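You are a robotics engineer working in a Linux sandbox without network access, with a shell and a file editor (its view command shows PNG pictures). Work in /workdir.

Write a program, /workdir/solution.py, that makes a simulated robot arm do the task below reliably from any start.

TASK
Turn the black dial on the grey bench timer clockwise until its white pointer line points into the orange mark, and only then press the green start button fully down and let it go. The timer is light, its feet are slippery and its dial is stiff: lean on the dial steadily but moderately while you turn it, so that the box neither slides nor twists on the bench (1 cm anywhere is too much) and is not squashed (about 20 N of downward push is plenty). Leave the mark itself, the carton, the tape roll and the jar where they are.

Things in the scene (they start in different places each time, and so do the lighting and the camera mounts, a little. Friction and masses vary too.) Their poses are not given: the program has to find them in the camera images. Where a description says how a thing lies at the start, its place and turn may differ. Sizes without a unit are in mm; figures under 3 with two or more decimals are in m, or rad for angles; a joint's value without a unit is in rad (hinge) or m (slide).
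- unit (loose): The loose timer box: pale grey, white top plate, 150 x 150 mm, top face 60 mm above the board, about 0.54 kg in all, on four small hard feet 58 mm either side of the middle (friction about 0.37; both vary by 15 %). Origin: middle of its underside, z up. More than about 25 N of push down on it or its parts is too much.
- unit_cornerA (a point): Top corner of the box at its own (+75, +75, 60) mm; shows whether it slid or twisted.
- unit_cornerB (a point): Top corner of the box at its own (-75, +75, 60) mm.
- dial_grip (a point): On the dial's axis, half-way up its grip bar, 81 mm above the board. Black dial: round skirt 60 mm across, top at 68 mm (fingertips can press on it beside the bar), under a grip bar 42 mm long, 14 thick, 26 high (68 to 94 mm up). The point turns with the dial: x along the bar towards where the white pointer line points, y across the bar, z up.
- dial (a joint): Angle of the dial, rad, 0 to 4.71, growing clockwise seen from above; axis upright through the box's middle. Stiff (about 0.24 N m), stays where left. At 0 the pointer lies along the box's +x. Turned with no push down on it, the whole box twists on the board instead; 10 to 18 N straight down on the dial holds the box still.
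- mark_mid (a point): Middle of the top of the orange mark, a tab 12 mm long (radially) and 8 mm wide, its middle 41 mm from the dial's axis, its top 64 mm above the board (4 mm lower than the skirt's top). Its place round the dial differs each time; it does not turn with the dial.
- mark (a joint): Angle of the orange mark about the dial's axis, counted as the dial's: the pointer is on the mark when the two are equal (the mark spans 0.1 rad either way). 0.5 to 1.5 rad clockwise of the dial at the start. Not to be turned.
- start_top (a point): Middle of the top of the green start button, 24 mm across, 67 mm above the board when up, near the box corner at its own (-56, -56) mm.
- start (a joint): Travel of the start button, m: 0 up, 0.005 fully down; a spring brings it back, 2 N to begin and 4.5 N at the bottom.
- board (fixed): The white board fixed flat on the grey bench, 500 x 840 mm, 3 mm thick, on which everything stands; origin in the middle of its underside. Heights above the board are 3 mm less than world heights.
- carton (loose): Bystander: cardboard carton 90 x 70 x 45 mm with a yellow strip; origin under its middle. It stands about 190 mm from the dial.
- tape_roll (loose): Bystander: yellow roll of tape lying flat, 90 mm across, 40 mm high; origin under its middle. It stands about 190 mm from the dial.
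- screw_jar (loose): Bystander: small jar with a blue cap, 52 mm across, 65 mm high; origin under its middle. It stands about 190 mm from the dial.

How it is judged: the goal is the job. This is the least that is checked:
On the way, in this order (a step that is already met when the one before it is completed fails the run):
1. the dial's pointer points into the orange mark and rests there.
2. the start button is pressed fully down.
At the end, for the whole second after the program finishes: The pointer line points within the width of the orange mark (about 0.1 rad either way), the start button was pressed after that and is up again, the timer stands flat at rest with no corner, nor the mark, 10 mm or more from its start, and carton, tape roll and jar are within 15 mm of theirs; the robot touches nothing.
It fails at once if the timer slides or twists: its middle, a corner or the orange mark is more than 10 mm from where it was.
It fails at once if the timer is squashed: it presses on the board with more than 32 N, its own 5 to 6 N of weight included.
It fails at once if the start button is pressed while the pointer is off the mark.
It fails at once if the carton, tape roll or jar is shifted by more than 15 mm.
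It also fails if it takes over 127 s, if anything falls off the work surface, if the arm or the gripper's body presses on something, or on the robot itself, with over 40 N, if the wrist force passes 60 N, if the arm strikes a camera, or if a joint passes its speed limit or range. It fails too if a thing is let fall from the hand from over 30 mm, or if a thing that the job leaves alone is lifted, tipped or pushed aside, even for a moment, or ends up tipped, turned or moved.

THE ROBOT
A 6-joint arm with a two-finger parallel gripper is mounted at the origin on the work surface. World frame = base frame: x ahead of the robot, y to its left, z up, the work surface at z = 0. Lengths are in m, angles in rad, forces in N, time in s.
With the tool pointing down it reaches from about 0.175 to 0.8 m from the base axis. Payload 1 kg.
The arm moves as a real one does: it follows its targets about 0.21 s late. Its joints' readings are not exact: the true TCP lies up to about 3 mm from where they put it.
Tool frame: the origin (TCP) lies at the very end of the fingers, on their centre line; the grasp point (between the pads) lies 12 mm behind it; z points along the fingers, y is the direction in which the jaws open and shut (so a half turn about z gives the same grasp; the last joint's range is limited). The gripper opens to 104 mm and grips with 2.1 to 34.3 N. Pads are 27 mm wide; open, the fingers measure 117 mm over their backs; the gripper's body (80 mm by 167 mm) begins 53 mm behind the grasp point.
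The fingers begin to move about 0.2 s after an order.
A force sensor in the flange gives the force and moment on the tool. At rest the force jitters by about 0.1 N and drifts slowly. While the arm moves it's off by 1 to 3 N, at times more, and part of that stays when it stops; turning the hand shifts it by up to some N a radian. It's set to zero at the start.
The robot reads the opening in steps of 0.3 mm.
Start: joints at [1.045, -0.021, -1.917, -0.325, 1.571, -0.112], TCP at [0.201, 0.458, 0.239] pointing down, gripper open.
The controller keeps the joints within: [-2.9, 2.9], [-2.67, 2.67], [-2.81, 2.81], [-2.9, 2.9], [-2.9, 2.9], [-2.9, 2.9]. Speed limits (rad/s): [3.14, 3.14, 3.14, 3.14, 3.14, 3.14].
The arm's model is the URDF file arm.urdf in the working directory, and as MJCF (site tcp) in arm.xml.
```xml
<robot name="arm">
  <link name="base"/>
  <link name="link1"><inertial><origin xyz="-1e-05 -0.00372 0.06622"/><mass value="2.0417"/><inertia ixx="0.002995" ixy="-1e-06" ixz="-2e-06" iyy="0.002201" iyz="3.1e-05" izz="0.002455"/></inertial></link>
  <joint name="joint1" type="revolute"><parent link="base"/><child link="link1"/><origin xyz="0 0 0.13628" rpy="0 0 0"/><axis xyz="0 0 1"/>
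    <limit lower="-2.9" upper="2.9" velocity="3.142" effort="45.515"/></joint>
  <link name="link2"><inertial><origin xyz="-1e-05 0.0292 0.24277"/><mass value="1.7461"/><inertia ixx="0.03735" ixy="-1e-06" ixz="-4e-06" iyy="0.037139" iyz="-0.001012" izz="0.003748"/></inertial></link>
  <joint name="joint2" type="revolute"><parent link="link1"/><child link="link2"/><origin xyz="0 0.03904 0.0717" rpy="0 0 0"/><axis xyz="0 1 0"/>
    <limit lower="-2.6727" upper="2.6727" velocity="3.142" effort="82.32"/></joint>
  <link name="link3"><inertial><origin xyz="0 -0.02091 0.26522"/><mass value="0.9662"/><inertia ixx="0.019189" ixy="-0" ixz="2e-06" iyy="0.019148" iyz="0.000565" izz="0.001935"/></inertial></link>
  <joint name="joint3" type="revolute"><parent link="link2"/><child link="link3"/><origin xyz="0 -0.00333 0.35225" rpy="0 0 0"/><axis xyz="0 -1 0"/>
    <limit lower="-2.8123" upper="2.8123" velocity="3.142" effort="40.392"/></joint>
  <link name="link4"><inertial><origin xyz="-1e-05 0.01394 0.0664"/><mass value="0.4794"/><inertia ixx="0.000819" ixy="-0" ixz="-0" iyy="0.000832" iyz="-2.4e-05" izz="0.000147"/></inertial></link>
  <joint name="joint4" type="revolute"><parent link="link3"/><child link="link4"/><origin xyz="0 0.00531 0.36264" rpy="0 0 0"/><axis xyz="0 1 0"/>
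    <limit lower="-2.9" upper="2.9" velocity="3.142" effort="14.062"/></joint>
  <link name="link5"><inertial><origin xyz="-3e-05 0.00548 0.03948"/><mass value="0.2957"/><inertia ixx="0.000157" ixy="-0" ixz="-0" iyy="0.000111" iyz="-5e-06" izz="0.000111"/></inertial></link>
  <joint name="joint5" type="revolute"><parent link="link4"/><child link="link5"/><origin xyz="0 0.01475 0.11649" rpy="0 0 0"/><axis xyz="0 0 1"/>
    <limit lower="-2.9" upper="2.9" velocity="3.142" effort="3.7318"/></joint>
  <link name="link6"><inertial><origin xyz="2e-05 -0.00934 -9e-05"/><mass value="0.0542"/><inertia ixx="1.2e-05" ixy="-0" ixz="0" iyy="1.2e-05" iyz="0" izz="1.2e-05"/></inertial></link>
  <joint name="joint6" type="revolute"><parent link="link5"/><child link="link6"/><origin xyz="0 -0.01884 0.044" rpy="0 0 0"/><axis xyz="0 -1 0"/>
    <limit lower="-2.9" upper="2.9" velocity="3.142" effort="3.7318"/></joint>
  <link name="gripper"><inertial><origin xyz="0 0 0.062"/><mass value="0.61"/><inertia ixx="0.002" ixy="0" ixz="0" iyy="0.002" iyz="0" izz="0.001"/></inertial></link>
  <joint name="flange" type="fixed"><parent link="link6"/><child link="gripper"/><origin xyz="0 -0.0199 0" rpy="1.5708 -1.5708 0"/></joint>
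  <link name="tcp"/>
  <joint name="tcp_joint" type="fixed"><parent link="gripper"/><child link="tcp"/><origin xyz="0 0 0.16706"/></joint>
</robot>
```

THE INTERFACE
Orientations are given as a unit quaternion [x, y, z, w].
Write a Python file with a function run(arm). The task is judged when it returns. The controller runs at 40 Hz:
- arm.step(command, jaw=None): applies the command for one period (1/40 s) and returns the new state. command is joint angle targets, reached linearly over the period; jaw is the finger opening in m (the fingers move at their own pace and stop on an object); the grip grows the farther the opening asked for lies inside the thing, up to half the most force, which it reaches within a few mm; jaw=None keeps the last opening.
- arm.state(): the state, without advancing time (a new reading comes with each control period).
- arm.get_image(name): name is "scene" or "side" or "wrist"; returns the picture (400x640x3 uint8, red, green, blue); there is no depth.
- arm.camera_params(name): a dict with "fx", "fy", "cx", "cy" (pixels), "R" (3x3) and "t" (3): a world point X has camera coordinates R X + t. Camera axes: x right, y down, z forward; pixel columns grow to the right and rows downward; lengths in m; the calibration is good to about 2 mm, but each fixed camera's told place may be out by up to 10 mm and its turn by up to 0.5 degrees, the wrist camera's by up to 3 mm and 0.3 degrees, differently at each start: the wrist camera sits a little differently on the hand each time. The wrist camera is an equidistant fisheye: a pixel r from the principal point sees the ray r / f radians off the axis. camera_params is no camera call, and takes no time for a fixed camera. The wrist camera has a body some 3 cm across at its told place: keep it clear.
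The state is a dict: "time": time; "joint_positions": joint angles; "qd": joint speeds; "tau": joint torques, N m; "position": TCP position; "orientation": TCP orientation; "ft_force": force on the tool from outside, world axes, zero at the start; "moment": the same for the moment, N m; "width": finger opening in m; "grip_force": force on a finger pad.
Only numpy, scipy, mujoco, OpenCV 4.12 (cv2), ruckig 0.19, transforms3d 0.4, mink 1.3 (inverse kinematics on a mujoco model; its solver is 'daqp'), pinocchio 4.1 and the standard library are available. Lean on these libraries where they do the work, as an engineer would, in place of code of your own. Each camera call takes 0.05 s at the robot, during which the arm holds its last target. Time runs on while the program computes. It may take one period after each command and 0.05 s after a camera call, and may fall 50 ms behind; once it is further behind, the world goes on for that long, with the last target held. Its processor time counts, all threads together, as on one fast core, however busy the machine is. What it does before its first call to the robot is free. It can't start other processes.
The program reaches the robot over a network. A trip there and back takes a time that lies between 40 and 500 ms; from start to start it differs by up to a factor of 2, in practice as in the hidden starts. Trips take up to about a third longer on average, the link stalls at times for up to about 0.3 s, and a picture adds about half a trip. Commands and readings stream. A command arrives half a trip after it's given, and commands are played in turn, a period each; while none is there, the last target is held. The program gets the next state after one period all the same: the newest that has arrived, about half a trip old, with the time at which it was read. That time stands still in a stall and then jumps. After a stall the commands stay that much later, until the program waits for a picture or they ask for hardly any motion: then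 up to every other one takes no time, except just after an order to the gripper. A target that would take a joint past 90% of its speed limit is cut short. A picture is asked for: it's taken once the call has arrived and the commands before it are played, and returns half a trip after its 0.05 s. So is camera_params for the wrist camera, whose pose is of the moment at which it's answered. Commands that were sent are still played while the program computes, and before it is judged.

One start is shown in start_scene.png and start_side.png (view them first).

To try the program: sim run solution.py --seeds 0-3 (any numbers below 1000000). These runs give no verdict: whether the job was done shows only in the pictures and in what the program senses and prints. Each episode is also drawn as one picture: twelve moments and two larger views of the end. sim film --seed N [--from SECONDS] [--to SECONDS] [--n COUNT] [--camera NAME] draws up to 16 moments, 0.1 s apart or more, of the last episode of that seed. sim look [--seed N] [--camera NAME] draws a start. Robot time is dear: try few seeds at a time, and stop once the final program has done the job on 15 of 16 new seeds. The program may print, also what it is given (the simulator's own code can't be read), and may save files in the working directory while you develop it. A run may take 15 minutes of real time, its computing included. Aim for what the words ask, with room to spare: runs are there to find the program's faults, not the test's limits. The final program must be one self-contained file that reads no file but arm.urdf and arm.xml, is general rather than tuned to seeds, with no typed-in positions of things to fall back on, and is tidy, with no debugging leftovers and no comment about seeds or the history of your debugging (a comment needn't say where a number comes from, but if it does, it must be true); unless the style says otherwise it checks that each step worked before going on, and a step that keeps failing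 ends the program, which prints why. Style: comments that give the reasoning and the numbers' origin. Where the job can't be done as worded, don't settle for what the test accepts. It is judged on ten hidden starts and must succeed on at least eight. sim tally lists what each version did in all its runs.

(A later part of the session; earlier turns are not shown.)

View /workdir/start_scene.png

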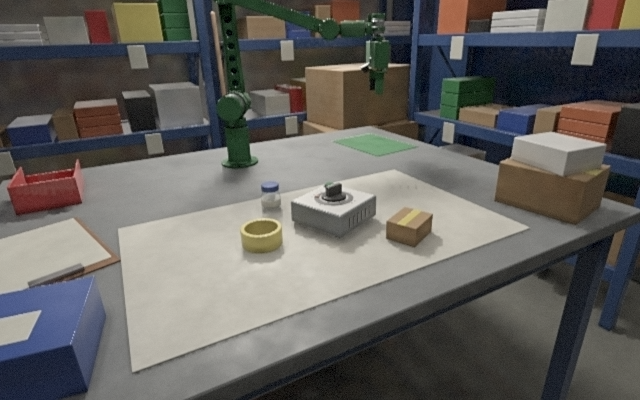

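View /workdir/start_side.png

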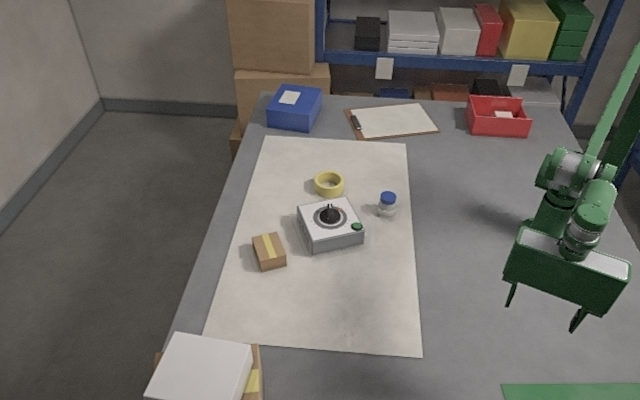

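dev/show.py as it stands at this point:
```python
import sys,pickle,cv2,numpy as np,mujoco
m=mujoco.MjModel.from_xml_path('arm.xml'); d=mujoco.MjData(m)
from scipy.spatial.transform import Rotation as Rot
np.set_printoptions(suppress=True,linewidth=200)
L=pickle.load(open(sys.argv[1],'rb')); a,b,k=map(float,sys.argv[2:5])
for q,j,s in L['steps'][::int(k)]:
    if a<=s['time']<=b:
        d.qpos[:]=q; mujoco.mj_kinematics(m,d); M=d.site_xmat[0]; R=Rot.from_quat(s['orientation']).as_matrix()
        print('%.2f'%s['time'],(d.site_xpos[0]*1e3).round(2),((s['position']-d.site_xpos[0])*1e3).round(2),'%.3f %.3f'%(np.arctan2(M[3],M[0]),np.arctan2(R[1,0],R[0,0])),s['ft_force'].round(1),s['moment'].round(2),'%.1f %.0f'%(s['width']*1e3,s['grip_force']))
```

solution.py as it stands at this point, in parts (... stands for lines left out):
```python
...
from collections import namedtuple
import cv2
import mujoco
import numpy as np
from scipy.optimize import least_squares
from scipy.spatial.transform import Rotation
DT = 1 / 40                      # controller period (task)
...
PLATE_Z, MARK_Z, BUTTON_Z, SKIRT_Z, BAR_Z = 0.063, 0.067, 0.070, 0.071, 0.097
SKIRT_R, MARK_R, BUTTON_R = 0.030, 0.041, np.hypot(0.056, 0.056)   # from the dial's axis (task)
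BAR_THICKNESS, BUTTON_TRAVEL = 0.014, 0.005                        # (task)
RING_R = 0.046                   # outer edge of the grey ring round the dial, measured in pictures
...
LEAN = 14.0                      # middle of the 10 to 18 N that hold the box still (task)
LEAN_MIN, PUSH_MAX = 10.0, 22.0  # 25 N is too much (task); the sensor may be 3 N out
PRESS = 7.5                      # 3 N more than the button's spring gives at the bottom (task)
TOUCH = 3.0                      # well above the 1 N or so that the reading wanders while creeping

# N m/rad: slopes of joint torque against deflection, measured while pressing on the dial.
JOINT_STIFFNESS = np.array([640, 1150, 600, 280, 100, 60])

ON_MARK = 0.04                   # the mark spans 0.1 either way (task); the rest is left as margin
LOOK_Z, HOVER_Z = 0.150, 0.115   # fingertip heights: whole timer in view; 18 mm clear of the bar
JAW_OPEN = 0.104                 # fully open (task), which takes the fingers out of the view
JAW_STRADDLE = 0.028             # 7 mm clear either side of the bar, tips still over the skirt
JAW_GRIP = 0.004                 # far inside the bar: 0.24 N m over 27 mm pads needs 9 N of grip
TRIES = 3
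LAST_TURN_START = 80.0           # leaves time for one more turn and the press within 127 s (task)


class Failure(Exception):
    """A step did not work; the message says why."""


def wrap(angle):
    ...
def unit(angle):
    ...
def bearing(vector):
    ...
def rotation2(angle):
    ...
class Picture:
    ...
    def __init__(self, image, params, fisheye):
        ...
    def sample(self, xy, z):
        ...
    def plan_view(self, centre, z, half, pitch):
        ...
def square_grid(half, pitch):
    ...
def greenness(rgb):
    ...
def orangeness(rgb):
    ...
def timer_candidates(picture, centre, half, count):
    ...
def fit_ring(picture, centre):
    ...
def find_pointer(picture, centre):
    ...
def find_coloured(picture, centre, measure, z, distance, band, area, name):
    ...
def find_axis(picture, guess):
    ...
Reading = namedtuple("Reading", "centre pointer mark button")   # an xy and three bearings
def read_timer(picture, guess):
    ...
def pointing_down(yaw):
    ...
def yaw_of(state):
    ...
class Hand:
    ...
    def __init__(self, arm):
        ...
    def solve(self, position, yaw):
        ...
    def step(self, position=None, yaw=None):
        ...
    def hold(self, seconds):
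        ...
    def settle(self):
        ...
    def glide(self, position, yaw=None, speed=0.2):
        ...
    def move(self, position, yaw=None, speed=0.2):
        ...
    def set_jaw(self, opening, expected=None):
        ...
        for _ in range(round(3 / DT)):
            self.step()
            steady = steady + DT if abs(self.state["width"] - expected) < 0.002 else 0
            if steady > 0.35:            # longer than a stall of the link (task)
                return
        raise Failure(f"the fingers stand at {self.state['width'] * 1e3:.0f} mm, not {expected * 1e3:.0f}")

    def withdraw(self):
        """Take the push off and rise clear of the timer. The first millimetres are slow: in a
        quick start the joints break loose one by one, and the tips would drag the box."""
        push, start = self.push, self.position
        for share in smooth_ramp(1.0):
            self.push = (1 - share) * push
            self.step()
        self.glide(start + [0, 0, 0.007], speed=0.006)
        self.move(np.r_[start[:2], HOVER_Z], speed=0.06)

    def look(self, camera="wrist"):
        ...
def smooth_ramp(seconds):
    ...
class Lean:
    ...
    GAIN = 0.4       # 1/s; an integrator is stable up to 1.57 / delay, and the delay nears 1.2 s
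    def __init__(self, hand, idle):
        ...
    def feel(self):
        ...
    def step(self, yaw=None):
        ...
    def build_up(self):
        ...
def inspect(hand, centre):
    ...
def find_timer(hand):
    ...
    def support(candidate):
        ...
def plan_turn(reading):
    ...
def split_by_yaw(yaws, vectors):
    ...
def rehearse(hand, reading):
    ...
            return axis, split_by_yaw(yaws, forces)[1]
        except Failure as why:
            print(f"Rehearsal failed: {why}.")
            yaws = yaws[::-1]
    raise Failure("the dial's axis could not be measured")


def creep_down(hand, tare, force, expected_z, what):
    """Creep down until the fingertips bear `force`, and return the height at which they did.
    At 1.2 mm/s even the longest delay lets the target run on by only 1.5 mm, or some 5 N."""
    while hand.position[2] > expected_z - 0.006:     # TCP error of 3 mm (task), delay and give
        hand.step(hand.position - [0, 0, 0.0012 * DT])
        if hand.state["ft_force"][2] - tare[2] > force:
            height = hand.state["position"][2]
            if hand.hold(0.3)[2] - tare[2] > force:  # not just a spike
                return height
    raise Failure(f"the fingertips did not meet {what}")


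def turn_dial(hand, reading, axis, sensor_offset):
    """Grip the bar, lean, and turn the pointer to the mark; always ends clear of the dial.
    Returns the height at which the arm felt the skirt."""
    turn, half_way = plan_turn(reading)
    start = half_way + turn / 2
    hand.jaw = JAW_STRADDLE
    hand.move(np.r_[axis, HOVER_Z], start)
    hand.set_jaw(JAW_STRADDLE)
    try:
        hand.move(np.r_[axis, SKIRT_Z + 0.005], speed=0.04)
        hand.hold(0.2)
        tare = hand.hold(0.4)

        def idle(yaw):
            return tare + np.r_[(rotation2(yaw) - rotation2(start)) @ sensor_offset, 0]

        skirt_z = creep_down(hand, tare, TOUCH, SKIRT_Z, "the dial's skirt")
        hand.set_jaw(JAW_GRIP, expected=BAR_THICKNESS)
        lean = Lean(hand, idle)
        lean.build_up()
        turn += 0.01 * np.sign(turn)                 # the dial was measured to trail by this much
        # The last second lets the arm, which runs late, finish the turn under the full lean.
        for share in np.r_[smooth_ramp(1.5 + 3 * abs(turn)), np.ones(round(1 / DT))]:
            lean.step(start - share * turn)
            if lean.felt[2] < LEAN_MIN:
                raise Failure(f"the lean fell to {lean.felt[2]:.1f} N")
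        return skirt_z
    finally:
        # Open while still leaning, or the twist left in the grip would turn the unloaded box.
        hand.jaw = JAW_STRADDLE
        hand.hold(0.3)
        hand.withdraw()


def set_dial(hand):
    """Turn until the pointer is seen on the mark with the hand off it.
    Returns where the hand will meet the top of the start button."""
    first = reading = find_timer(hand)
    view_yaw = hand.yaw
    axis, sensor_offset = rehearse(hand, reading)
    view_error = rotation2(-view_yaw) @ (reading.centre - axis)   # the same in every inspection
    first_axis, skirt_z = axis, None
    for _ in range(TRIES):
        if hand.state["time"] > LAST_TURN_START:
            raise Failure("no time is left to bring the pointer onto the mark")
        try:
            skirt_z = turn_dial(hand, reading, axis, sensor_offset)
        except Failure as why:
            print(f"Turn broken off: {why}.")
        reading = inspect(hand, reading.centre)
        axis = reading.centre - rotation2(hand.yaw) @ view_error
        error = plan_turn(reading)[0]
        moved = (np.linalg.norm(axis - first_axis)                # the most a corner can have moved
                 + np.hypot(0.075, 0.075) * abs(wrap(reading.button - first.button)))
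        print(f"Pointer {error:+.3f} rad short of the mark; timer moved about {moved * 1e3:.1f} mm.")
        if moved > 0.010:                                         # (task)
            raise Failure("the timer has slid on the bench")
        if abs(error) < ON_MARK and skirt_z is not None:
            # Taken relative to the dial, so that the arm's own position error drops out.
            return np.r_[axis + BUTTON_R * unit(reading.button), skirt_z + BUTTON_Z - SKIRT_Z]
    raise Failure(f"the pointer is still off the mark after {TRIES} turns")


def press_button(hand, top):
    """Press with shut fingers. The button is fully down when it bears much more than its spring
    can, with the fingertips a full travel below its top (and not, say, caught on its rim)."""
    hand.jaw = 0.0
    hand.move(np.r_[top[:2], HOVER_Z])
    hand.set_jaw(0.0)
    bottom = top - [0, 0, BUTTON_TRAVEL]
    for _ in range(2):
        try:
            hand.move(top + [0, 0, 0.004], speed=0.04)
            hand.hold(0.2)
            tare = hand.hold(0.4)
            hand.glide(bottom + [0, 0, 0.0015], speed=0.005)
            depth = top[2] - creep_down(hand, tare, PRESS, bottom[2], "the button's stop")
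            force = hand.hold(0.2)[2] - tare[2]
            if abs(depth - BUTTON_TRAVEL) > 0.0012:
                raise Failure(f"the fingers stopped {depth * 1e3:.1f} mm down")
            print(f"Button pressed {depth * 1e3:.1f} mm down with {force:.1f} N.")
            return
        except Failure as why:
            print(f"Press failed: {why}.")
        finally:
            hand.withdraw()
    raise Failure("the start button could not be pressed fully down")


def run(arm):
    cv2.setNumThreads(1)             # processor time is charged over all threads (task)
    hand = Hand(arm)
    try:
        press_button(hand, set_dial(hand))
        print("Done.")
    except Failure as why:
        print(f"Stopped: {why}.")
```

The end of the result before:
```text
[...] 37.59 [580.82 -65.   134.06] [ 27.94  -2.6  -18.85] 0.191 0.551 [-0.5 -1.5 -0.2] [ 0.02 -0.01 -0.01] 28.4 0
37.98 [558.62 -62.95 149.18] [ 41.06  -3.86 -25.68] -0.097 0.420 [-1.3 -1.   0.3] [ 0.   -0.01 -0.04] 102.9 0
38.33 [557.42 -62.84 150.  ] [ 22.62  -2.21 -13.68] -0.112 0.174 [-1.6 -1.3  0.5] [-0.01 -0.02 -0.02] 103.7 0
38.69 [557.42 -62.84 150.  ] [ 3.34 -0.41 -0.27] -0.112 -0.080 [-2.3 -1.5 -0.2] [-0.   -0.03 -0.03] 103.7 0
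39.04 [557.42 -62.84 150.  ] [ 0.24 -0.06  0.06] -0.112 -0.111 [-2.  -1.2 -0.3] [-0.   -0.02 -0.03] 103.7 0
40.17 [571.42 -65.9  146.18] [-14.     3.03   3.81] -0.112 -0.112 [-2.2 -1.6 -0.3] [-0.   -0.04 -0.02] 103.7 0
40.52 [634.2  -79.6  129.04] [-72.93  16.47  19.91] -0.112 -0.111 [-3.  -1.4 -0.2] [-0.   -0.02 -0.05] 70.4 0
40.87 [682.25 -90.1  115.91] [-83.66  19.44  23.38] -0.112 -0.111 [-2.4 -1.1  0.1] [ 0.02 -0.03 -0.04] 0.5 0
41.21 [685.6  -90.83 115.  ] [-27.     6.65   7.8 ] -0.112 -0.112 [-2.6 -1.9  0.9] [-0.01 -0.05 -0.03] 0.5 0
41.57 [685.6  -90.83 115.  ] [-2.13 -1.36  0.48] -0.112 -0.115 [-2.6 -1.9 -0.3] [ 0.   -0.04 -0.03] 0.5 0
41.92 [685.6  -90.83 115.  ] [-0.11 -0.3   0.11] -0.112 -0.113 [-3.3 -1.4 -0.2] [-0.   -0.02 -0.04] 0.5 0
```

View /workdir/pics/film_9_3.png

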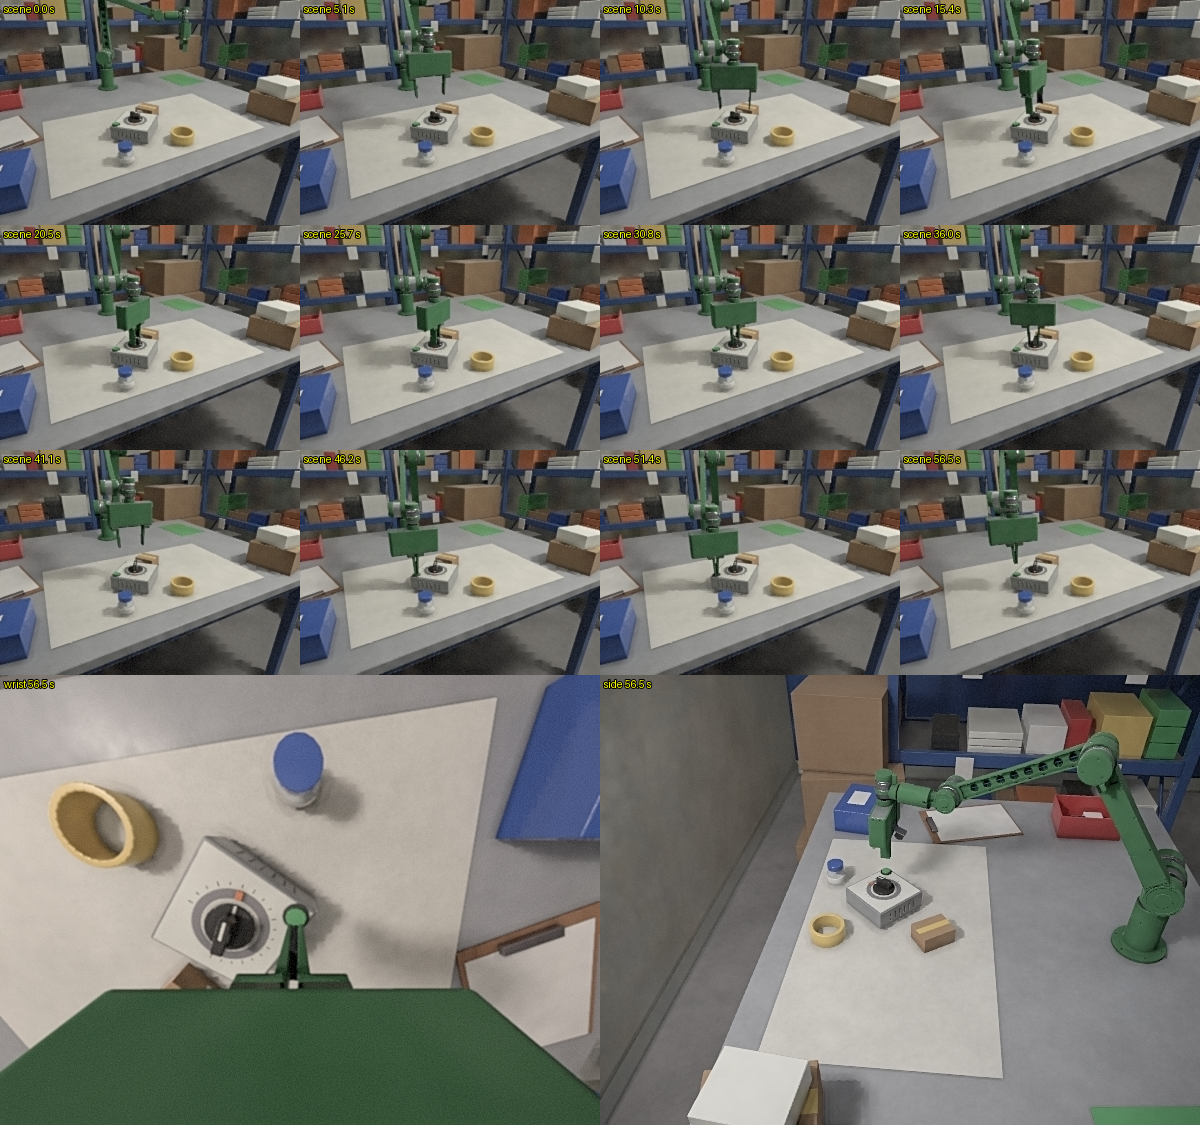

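```bash
cd /workdir; python - <<'EOF'
s=open('solution.py').read()
def rep(a,b):
    global s
    assert s.count(a)==1,a
    s=s.replace(a,b)
def between(a,b,new):
    global s
    i=s.index(a); j=s.index(b,i); s=s[:i]+new+s[j:]
between('    def withdraw','    def look','''    def unload(self, untwist):
        """Take the push off gently, turning back by `untwist` meanwhile."""
        push, yaw = self.push, self.yaw
        for share in smooth_ramp(1.2):
            self.push = (1 - share) * push
            self.step(yaw=yaw + share * untwist)
        self.hold(0.2)                   # the arm follows this late (task)

    def withdraw(self, jaw):
        """Rise clear of the timer, setting the fingers to `jaw` once they are off it. The start
        is slow: in a quick one the joints break loose one by one, and the tips drag the box."""
        self.glide(self.position + [0, 0, 0.008], speed=0.006)
        self.jaw = jaw
        self.move(np.r_[self.position[:2], HOVER_Z], speed=0.05)

''')
between('        # Open while still leaning','def set_dial','''        # Twist left in the grip would turn the unloaded box, and fingertips that spread under
        # load walk the hand sideways. So: untwist and unload, barely loosen, rise, then open.
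        hand.unload(np.clip(start - hand.yaw, -WIND_UP, WIND_UP))
        hand.jaw = max(hand.jaw, BAR_THICKNESS + 0.003)
        hand.withdraw(JAW_STRADDLE)


''')
rep('''        turn += 0.01 * np.sign(turn)                 # the dial was measured to trail by this much
''','''        turn += WIND_UP * np.sign(turn)
''')
rep('''LOOK_Z, HOVER_Z =''','''WIND_UP = 0.01                   # measured: how far the stiff dial trails the hand's target
LOOK_Z, HOVER_Z =''')
rep('LAST_TURN_START = 80.0','LAST_TURN_START = 72.0')
rep('''        finally:
            hand.withdraw()''','''        finally:
            hand.withdraw(jaw=0.0)''')
between('def set_dial','def press_button','''def set_dial(hand, timer):
    """Turn until the pointer is seen on the mark with the hand off it.
    Returns the height at which the arm felt the skirt."""
    skirt_z = None
    for _ in range(TRIES):
        if hand.state["time"] > LAST_TURN_START:
            raise Failure("no time is left to bring the pointer onto the mark")
        try:
            skirt_z = turn_dial(hand, timer)
        except Failure as why:
            print(f"Turn broken off: {why}.")
        if timer.seen_on_mark(hand) and skirt_z is not None:
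            return skirt_z
    raise Failure(f"the pointer is still off the mark after {TRIES} turns")


''')
rep('def creep_down','''class Timer:
    """What is known of the timer: its latest reading, and the hand's xy on the dial's axis."""

    def __init__(self, hand):
        self.reading = find_timer(hand)
        view_yaw = hand.yaw
        self.axis, self.sensor_offset = rehearse(hand, self.reading)
        # Every inspection is made from the same place relative to the dial, so errs alike.
        self.view_error = rotation2(-view_yaw) @ (self.reading.centre - self.axis)
        self.first_axis, self.first_button = self.axis, self.reading.button

    def seen_on_mark(self, hand):
        """Look again: is the pointer on the mark? Fails if the box has moved too far."""
        self.reading = inspect(hand, self.reading.centre)
        self.axis = self.reading.centre - rotation2(hand.yaw) @ self.view_error
        error = plan_turn(self.reading)[0]
        moved = (np.linalg.norm(self.axis - self.first_axis)      # the most a corner can have moved
                 + np.hypot(0.075, 0.075) * abs(wrap(self.reading.button - self.first_button)))
        print(f"Pointer {error:+.3f} rad short of the mark; timer moved about {moved * 1e3:.1f} mm.")
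        if moved > 0.010:                                         # (task)
            raise Failure("the timer has slid on the bench")
        return abs(error) < ON_MARK


def creep_down''')
rep('def turn_dial(hand, reading, axis, sensor_offset)','def turn_dial(hand, timer)')
rep('turn, half_way = plan_turn(reading)','turn, half_way = plan_turn(timer.reading)')
rep('np.r_[axis, HOVER_Z], start','np.r_[timer.axis, HOVER_Z], start')
rep('np.r_[axis, SKIRT_Z + 0.005], speed=0.04)','np.r_[timer.axis, SKIRT_Z + 0.005], speed=0.04)   # clear of a 3 mm TCP error')
rep('@ sensor_offset','@ timer.sensor_offset')
rep('def press_button(hand, top)','def press_button(hand, timer, skirt_z)')
rep('''    hand.jaw = 0.0
''','''    # Placed relative to the dial as the arm found it, so that the arm's own error drops out.
    top = np.r_[timer.axis + BUTTON_R * unit(timer.reading.button), skirt_z + BUTTON_Z - SKIRT_Z]
    hand.jaw = 0.0
''')
rep('''        press_button(hand, set_dial(hand))
''','''        timer = Timer(hand)
        skirt_z = set_dial(hand, timer)
        press_button(hand, timer, skirt_z)
        if not timer.seen_on_mark(hand):
            raise Failure("the pointer no longer shows on the mark after the press")
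''')
open('solution.py','w').write(s)
EOF
cat solution.py dev/rec_part.py > rec.py; sim run rec.py --seeds 3-7
```

```text
seed 3: ran (58.53 s, 0.09 s of it while the program computed)
  peaks (forces smoothed over 0.04 s; joint_speed as a share of its limit): {'wrist_N': 15.54, 'joint_speed': 0.36}
  printed:
    Pointer -0.005 rad short of the mark; timer moved about 0.3 mm.
    Button pressed 5.1 mm down with 8.9 N.
    Pointer -0.009 rad short of the mark; timer moved about 0.5 mm.
    Done.
    dev/log_188774151.pkl
seed 4: ran (61.53 s, 0.07 s of it while the program computed)
  peaks (forces smoothed over 0.04 s; joint_speed as a share of its limit): {'wrist_N': 17.55, 'joint_speed': 0.54}
  printed:
    Pointer +0.003 rad short of the mark; timer moved about 1.1 mm.
    Button pressed 5.3 mm down with 11.7 N.
    Pointer -0.001 rad short of the mark; timer moved about 0.8 mm.
    Done.
    dev/log_188777025.pkl
seed 5: ran (55.38 s, 0.08 s of it while the program computed)
  peaks (forces smoothed over 0.04 s; joint_speed as a share of its limit): {'wrist_N': 14.54, 'joint_speed': 0.37}
  printed:
    Pointer -0.004 rad short of the mark; timer moved about 1.3 mm.
    Button pressed 4.9 mm down with 8.6 N.
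    Pointer -0.008 rad short of the mark; timer moved about 1.1 mm.
    Done.
    dev/log_188775141.pkl
seed 6: ran (58.63 s, 0.08 s of it while the program computed)
  peaks (forces smoothed over 0.04 s; joint_speed as a share of its limit): {'wrist_N': 19.91, 'joint_speed': 0.49}
  printed:
    Pointer -0.005 rad short of the mark; timer moved about 1.8 mm.
    Button pressed 5.3 mm down with 10.5 N.
    Pointer -0.005 rad short of the mark; timer moved about 2.1 mm.
    Done.
    dev/log_188775201.pkl
seed 7: ran (55.94 s, 0.07 s of it while the program computed)
  peaks (forces smoothed over 0.04 s; joint_speed as a share of its limit): {'wrist_N': 19.97, 'joint_speed': 0.47}
  printed:
    Pointer -0.003 rad short of the mark; timer moved about 1.8 mm.
    Button pressed 5.3 mm down with 10.2 N.
    Pointer -0.004 rad short of the mark; timer moved about 2.1 mm.
    Done.
    dev/log_188809672.pkl
seed 3 drawn, picture: /workdir/pics/film_14_3.png
seed 4 drawn, picture: /workdir/pics/film_14_4.png
seed 5 drawn, picture: /workdir/pics/film_14_5.png
seed 6 drawn, picture: /workdir/pics/film_14_6.png
seed 7 drawn, picture: /workdir/pics/film_14_7.png
5 run
```

```bash
cd /workdir; python dev/show.py dev/log_188775201.pkl 21 39 14; echo;python dev/show.py dev/log_188809672.pkl 19 37 14
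```

```text
21.10 [581.21  -1.38  74.17] [0.   0.02 0.64] -0.267 -0.267 [ 3.3 -7.1  0.6] [-0.23 -0.08  0.26] 28.1 0
21.43 [581.21  -1.38  73.75] [-0.01  0.    0.64] -0.267 -0.267 [ 3.  -6.7  0.5] [-0.24 -0.09  0.27] 28.1 0
21.80 [581.21  -1.38  73.33] [0.02 0.03 0.65] -0.267 -0.267 [ 3.2 -6.8  0.6] [-0.23 -0.1   0.27] 28.1 0
22.14 [581.21  -1.38  72.91] [0.   0.01 0.63] -0.267 -0.267 [ 2.9 -6.5  0.6] [-0.23 -0.09  0.25] 28.1 0
22.49 [581.21  -1.38  72.49] [-0.   -0.    0.63] -0.267 -0.267 [ 3.  -6.5  0.5] [-0.23 -0.07  0.25] 28.1 0
22.86 [581.21  -1.38  72.07] [0.03 0.01 0.66] -0.267 -0.267 [ 2.5 -6.4  0.5] [-0.21 -0.06  0.25] 28.1 0
23.20 [581.21  -1.38  71.65] [0.19 0.03 0.99] -0.267 -0.265 [ 1.5 -6.8  2.3] [-0.19  0.12  0.27] 28.1 1
23.54 [581.21  -1.38  71.41] [0.38 0.01 1.13] -0.267 -0.266 [ 0.3 -7.3  4.8] [-0.16  0.4   0.3 ] 28.1 2
23.90 [581.21  -1.38  71.41] [0.51 0.06 1.06] -0.267 -0.266 [-1.  -7.1  6.7] [-0.15  0.63  0.32] 28.1 3
24.26 [581.21  -1.38  71.41] [0.87 0.89 1.1 ] -0.267 -0.267 [ 4.  -6.   3.5] [ 0.04 -0.19  0.28] 24.8 1
24.60 [581.21  -1.38  71.41] [0.85 0.42 1.05] -0.267 -0.269 [ 1.7 -7.6  5.1] [-0.21  0.11  0.27] 13.9 22
24.94 [581.2   -1.38  71.39] [0.86 0.4  1.04] -0.267 -0.269 [ 0.6 -7.1  6.9] [-0.13  0.35  0.26] 13.9 22
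25.31 [580.33  -1.37  70.31] [1.74 0.38 2.15] -0.267 -0.269 [ 0.5 -7.2  6.9] [-0.15  0.34  0.25] 13.9 22
25.66 [578.17  -1.32  67.62] [3.9  0.33 4.84] -0.267 -0.269 [ 0.6 -6.9  7.3] [-0.16  0.29  0.25] 13.9 22
26.01 [576.25  -1.27  65.26] [5.8  0.29 7.14] -0.267 -0.269 [ 1.  -6.6  9.2] [-0.15  0.23  0.26] 13.9 22
26.35 [575.77  -1.26  64.69] [6.28 0.28 7.7 ] -0.267 -0.268 [ 1.7 -7.1 12.5] [-0.15  0.11  0.26] 13.9 23
26.68 [575.77  -1.26  64.69] [6.27 0.29 7.62] -0.267 -0.268 [ 0.5 -6.8 14.6] [-0.14  0.38  0.24] 13.9 23
27.06 [575.77  -1.26  64.69] [6.29 0.27 7.67] -0.267 -0.268 [ 0.4 -6.9 14.6] [-0.13  0.35  0.26] 13.9 23
27.41 [575.59  -1.3   64.52] [6.46 0.31 7.82] -0.267 -0.268 [ 0.5 -7.  14.8] [-0.14  0.34  0.26] 13.9 23
27.74 [575.41  -1.34  64.35] [6.64 0.38 7.99] -0.268 -0.268 [ 0.9 -6.8 14.9] [-0.14  0.31  0.26] 13.9 23
28.11 [575.25  -1.37  64.2 ] [6.8  0.4  8.13] -0.277 -0.268 [ 1.  -7.  14.9] [-0.14  0.29  0.26] 13.9 23
28.43 [575.1   -1.4   64.07] [6.93 0.45 8.24] -0.312 -0.268 [ 1.4 -6.6 14.5] [-0.13  0.24  0.26] 13.9 23
28.80 [574.96  -1.46  63.94] [7.06 0.47 8.39] -0.381 -0.285 [ 1.8 -7.5 14.1] [-0.18  0.15  0.52] 13.9 23
29.12 [574.81  -1.56  63.78] [7.22 0.55 8.56] -0.484 -0.331 [ 1.5 -8.1 14.4] [-0.19  0.16  0.52] 13.9 23
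29.50 [574.69  -1.63  63.67] [7.32 0.59 8.67] -0.613 -0.422 [ 1.2 -8.  15.1] [-0.19  0.18  0.54] 13.9 23
29.84 [574.62  -1.69  63.62] [7.34 0.59 8.69] -0.754 -0.534 [ 0.6 -8.5 15.8] [-0.21  0.29  0.55] 13.9 23
30.21 [574.56  -1.73  63.6 ] [7.37 0.59 8.72] -0.893 -0.675 [-0.8 -8.9 16.3] [-0.2   0.45  0.57] 13.9 23
30.53 [574.51  -1.83  63.62] [7.38 0.63 8.69] -1.017 -0.806 [-1.7 -9.5 17.5] [-0.2   0.64  0.55] 13.9 23
30.84 [574.48  -1.9   63.67] [7.36 0.63 8.63] -1.113 -0.925 [-2.7 -9.9 18.1] [-0.2   0.78  0.57] 13.9 24
31.24 [574.46  -1.97  63.76] [7.34 0.69 8.53] -1.175 -1.045 [ -4.5 -11.1  19.5] [-0.21  0.97  0.6 ] 13.9 24
31.59 [574.43  -2.07  63.86] [7.32 0.76 8.42] -1.204 -1.122 [ -5.5 -11.2  18.4] [-0.22  0.93  0.6 ] 13.9 24
31.95 [574.6   -2.17  64.13] [7.11 0.85 8.15] -1.209 -1.176 [ -5.4 -11.   18.5] [-0.21  0.89  0.6 ] 13.9 24
32.31 [574.91  -2.27  64.54] [6.79 0.94 7.75] -1.209 -1.199 [ -4.8 -10.7  18.6] [-0.21  0.8   0.6 ] 13.9 23
32.65 [575.19  -2.37  64.91] [6.5  1.05 7.39] -1.209 -1.202 [ -4.4 -10.5  18. ] [-0.21  0.73  0.6 ] 13.9 23
33.01 [575.42  -2.44  65.21] [6.26 1.12 7.07] -1.209 -1.203 [ -3.9 -10.8  17.5] [-0.2   0.64  0.59] 13.9 23
33.35 [576.47  -2.25  66.32] [5.21 0.93 5.99] -1.207 -1.203 [ -3.3 -10.7  17. ] [-0.21  0.59  0.6 ] 13.9 23
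33.70 [579.42  -1.71  69.47] [2.25 0.39 2.83] -1.201 -1.203 [ -3.8 -10.7  16.4] [-0.21  0.64  0.6 ] 13.9 23
34.05 [581.16  -1.39  71.35] [0.52 0.08 0.98] -1.198 -1.201 [ -3.1 -10.4  14.4] [-0.19  0.52  0.45] 13.9 23
34.40 [581.21  -1.38  71.41] [0.51 0.05 0.92] -1.198 -1.201 [ -5.8 -10.1  13.4] [-0.2   1.1   0.36] 13.9 23
34.74 [581.21  -1.38  71.91] [0.52 0.06 0.46] -1.198 -1.201 [ -6.5 -10.1  13.6] [-0.18  1.21  0.36] 13.9 23
35.08 [581.21  -1.38  73.91] [ 0.7  -0.05 -1.49] -1.198 -1.198 [ -2.1 -10.6   7.6] [-0.3   0.3   0.37] 16.9 4
35.46 [581.21  -1.38  76.72] [ 0.61 -0.08 -4.22] -1.198 -1.198 [  0.2 -10.3   5.1] [-0.3  -0.15  0.35] 16.9 2
35.80 [581.21  -1.38  78.82] [-1.21  0.08 -5.84] -1.198 -1.200 [  1.  -10.5  -0.8] [-0.3  -0.24  0.36] 16.9 1
36.15 [581.21  -1.38  79.41] [-0.92  1.72 -2.62] -1.198 -1.195 [ -0.9 -10.6  -0.3] [-0.33  0.01  0.38] 16.9 0
36.50 [581.21  -1.38  83.09] [-0.16 -0.25 -4.06] -1.198 -1.198 [ -0.5 -10.3  -0.4] [-0.33  0.01  0.38] 16.9 0
36.85 [581.21  -1.38  99.97] [ -0.1   -0.36 -19.76] -1.198 -1.199 [ -0.4 -10.7  -0.5] [-0.34 -0.02  0.37] 26.8 0
37.20 [581.21  -1.38 113.74] [  0.02  -0.38 -22.73] -1.198 -1.199 [ -0.2 -10.6  -0.8] [-0.33 -0.01  0.36] 28.1 0
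37.54 [581.21  -1.38 115.  ] [ 0.11 -0.21 -7.58] -1.198 -1.198 [ -1.1 -10.3  -0.5] [-0.34  0.01  0.36] 28.1 0
37.89 [581.21  -1.38 115.  ] [-0.02 -0.02 -0.6 ] -1.198 -1.198 [  0.1 -10.4  -0.4] [-0.35 -0.01  0.37] 28.1 0
38.23 [578.33  -1.42 117.03] [ 2.85  0.06 -2.11] -1.129 -1.198 [  0.  -10.9  -0.8] [-0.36 -0.02  0.35] 28.1 0
38.60 [562.48  -1.6  128.18] [ 18.77   0.21 -12.24] -0.748 -1.185 [  0.1 -10.4  -0.5] [-0.34  0.    0.37] 45.9 0
38.94 [541.89  -1.84 142.65] [ 31.69   0.79 -20.2 ] -0.254 -0.985 [ 1.9 -9.4 -0.4] [-0.3  -0.04  0.32] 103.5 0

19.24 [532.33  -9.29  73.84] [ 0.01 -0.02  0.54] 0.034 0.034 [-0.2 -4.   0.5] [-0.1  -0.02 -0.03] 28.1 0
19.59 [532.33  -9.29  73.42] [-0.   -0.03  0.51] 0.034 0.034 [-0.4 -4.  -0.1] [-0.1   0.01 -0.03] 28.1 0
19.94 [532.33  -9.29  73.  ] [ 0.   -0.04  0.51] 0.034 0.034 [-0.4 -3.8 -0.3] [-0.1   0.   -0.03] 28.1 0
20.27 [532.33  -9.29  72.58] [ 0.   -0.03  0.54] 0.034 0.034 [-0.1 -3.5 -0.2] [-0.09 -0.01 -0.04] 28.1 0
20.64 [532.33  -9.29  72.16] [-0.01 -0.02  0.5 ] 0.034 0.034 [-0.3 -3.5  0.5] [-0.09 -0.01 -0.04] 28.1 0
20.99 [532.33  -9.29  71.74] [ 0.17 -0.02  0.79] 0.034 0.037 [-1.1 -3.5  1.7] [-0.06  0.17 -0.01] 28.1 1
21.33 [532.33  -9.29  71.56] [ 0.31 -0.02  0.85] 0.034 0.035 [-3.6 -3.9  5. ] [-0.02  0.56  0.03] 28.1 2
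21.70 [532.33  -9.29  71.56] [ 0.38 -0.04  0.79] 0.034 0.035 [-4.5 -3.9  6.6] [-0.    0.76  0.03] 28.1 3
22.03 [532.33  -9.29  71.56] [0.76 0.48 0.8 ] 0.034 0.031 [-4.4 -1.9  8.2] [ 0.25  0.81 -0.04] 13.9 19
22.39 [532.33  -9.29  71.56] [0.73 0.51 0.81] 0.034 0.031 [-2.5 -4.   6.2] [-0.04  0.39 -0.04] 13.9 19
22.74 [532.15  -9.26  71.35] [0.95 0.46 1.06] 0.034 0.031 [-2.4 -3.4  6.6] [ 0.04  0.47 -0.04] 13.9 19
23.09 [530.69  -9.02  69.66] [2.37 0.2  2.7 ] 0.034 0.031 [-2.5 -3.1  6.7] [ 0.02  0.46 -0.03] 13.9 19
23.43 [528.51  -8.66  67.15] [ 4.56 -0.15  5.22] 0.034 0.031 [-2.1 -3.5  7.5] [ 0.01  0.36 -0.03] 13.9 19
23.79 [527.25  -8.45  65.72] [ 5.82 -0.37  6.61] 0.034 0.031 [-1.6 -3.3 10.2] [-0.    0.25 -0.04] 13.9 19
24.14 [527.15  -8.43  65.6 ] [ 5.91 -0.37  6.7 ] 0.034 0.031 [-1.6 -3.4 12.5] [-0.    0.28 -0.03] 13.9 19
24.49 [527.15  -8.43  65.6 ] [ 5.91 -0.37  6.68] 0.034 0.031 [-2.  -3.4 12.9] [ 0.02  0.37 -0.04] 13.9 19
24.84 [527.06  -8.4   65.51] [ 6.   -0.39  6.77] 0.034 0.031 [-1.8 -3.3 12.8] [ 0.02  0.38 -0.04] 13.9 19
25.19 [526.85  -8.32  65.3 ] [ 6.2  -0.5   6.98] 0.035 0.031 [-1.9 -3.4 12.9] [ 0.02  0.37 -0.03] 13.9 19
25.54 [526.64  -8.23  65.08] [ 6.42 -0.55  7.21] 0.033 0.031 [-2.3 -3.5 13.9] [ 0.02  0.44 -0.03] 13.9 19
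25.89 [526.47  -8.15  64.91] [ 6.6  -0.65  7.37] 0.020 0.031 [-1.9 -3.4 14. ] [ 0.    0.4  -0.03] 13.9 19
26.24 [526.32  -8.08  64.76] [ 6.74 -0.72  7.52] -0.019 0.026 [-1.5 -3.6 13.2] [-0.04  0.29  0.2 ] 13.9 20
26.59 [526.17  -8.05  64.62] [ 6.87 -0.77  7.67] -0.088 -0.005 [-1.4 -4.1 13.9] [-0.04  0.3   0.22] 13.9 20
26.93 [526.07  -8.07  64.53] [ 6.98 -0.8   7.75] -0.188 -0.065 [-1.3 -4.7 13.7] [-0.05  0.28  0.19] 13.9 20
27.28 [525.97  -8.1   64.44] [ 7.06 -0.85  7.83] -0.314 -0.156 [-1.9 -4.9 14.3] [-0.06  0.32  0.2 ] 13.9 20
27.63 [525.89  -8.14  64.37] [ 7.12 -0.93  7.89] -0.460 -0.276 [-2.6 -4.5 15.1] [-0.07  0.42  0.19] 13.9 20
27.99 [525.83  -8.17  64.35] [ 7.15 -1.01  7.93] -0.616 -0.420 [-3.4 -5.3 15.3] [-0.04  0.52  0.19] 13.9 20
28.34 [525.78  -8.19  64.34] [ 7.15 -1.11  7.91] -0.772 -0.574 [-4.8 -5.5 17. ] [-0.04  0.68  0.19] 13.9 20
28.68 [525.74  -8.19  64.37] [ 7.12 -1.24  7.84] -0.917 -0.723 [-6.8 -4.8 17.5] [-0.01  0.9   0.18] 13.9 20
29.04 [525.69  -8.2   64.41] [ 7.11 -1.32  7.79] -1.042 -0.878 [-7.8 -5.1 19.1] [-0.01  1.04  0.16] 13.9 21
29.39 [525.67  -8.22  64.5 ] [ 7.03 -1.36  7.69] -1.139 -1.008 [-8.4 -5.3 19.5] [0.   1.1  0.16] 13.9 21
29.74 [525.65  -8.24  64.58] [ 6.95 -1.43  7.59] -1.206 -1.113 [-9.3 -5.4 19.2] [0.   1.1  0.15] 13.9 21
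30.09 [525.77  -8.27  64.8 ] [ 6.75 -1.42  7.36] -1.243 -1.187 [-9.2 -4.8 19.2] [-0.    1.08  0.16] 13.9 21
30.43 [526.12  -8.28  65.22] [ 6.4 -1.4  7. ] -1.255 -1.231 [-9.5 -5.  18.7] [0.   1.05 0.15] 13.9 21
30.79 [526.43  -8.28  65.58] [ 6.04 -1.4   6.61] -1.256 -1.250 [-9.1 -4.7 17.9] [0.02 1.02 0.15] 13.9 21
31.14 [526.68  -8.26  65.88] [ 5.79 -1.43  6.34] -1.256 -1.253 [-8.9 -4.5 17.2] [-0.    0.95  0.16] 13.9 21
31.49 [526.89  -8.25  66.13] [ 5.57 -1.42  6.09] -1.256 -1.253 [-8.6 -4.9 16.7] [0.01 0.89 0.16] 13.9 21
31.84 [527.11  -8.27  66.37] [ 5.35 -1.42  5.85] -1.255 -1.253 [-8.7 -4.6 16.1] [-0.01  0.89  0.15] 13.9 21
32.19 [529.04  -8.64  68.27] [ 3.41 -1.03  3.93] -1.252 -1.253 [-8.7 -4.6 16.1] [0.   0.89 0.15] 13.9 21
32.54 [531.66  -9.16  70.88] [ 0.8  -0.53  1.35] -1.248 -1.253 [-7.8 -4.7 14.5] [-0.03  0.7   0.1 ] 13.9 21
32.88 [532.33  -9.29  71.56] [ 0.17 -0.43  0.69] -1.246 -1.251 [-10.9  -4.5  13.9] [ 0.04  1.29 -0.1 ] 13.9 20
33.24 [532.33  -9.29  71.62] [ 0.19 -0.42  0.66] -1.246 -1.251 [-12.   -4.4  13.2] [ 0.06  1.48 -0.09] 13.9 20
33.59 [532.33  -9.29  72.74] [ 0.34 -0.57 -0.42] -1.246 -1.247 [-5.9 -4.9  6.5] [-0.07  0.43 -0.08] 16.4 3
33.92 [532.33  -9.29  75.25] [ 0.29 -0.62 -2.93] -1.246 -1.247 [-6.1 -5.1  6.6] [-0.09  0.4  -0.09] 16.9 3
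34.28 [532.33  -9.29  77.93] [-1.1  -0.43 -5.35] -1.246 -1.250 [-3.8 -5.2  0.4] [-0.14  0.02 -0.09] 16.9 0
34.64 [532.33  -9.29  79.39] [-0.84 -0.69 -3.03] -1.246 -1.248 [-4.2 -4.8 -0.3] [-0.14  0.1  -0.09] 16.9 0
34.99 [532.33  -9.29  79.74] [-0.12 -0.11 -0.76] -1.246 -1.247 [-4.7 -5.4 -0.6] [-0.15  0.11 -0.08] 16.9 0
35.34 [532.33  -9.29  89.31] [-0.04 -0.   -9.66] -1.246 -1.246 [-4.4 -5.5 -0.5] [-0.14  0.1  -0.09] 19.1 0
35.67 [532.33  -9.29 107.56] [ -0.03   0.03 -21.72] -1.246 -1.246 [-4.4 -4.6 -0.7] [-0.12  0.12 -0.08] 28.1 0
36.04 [532.33  -9.29 114.98] [  0.13  -0.01 -11.65] -1.246 -1.246 [-4.8 -4.9 -0.8] [-0.14  0.1  -0.08] 28.1 0
36.38 [532.33  -9.29 115.  ] [ 0.04 -0.01 -1.33] -1.246 -1.246 [-4.6 -4.6 -0.3] [-0.13  0.12 -0.09] 28.1 0
36.74 [531.42  -9.27 115.64] [ 0.88 -0.02 -0.74] -1.224 -1.246 [-4.4 -4.9 -0.5] [-0.14  0.1  -0.09] 28.1 0
```

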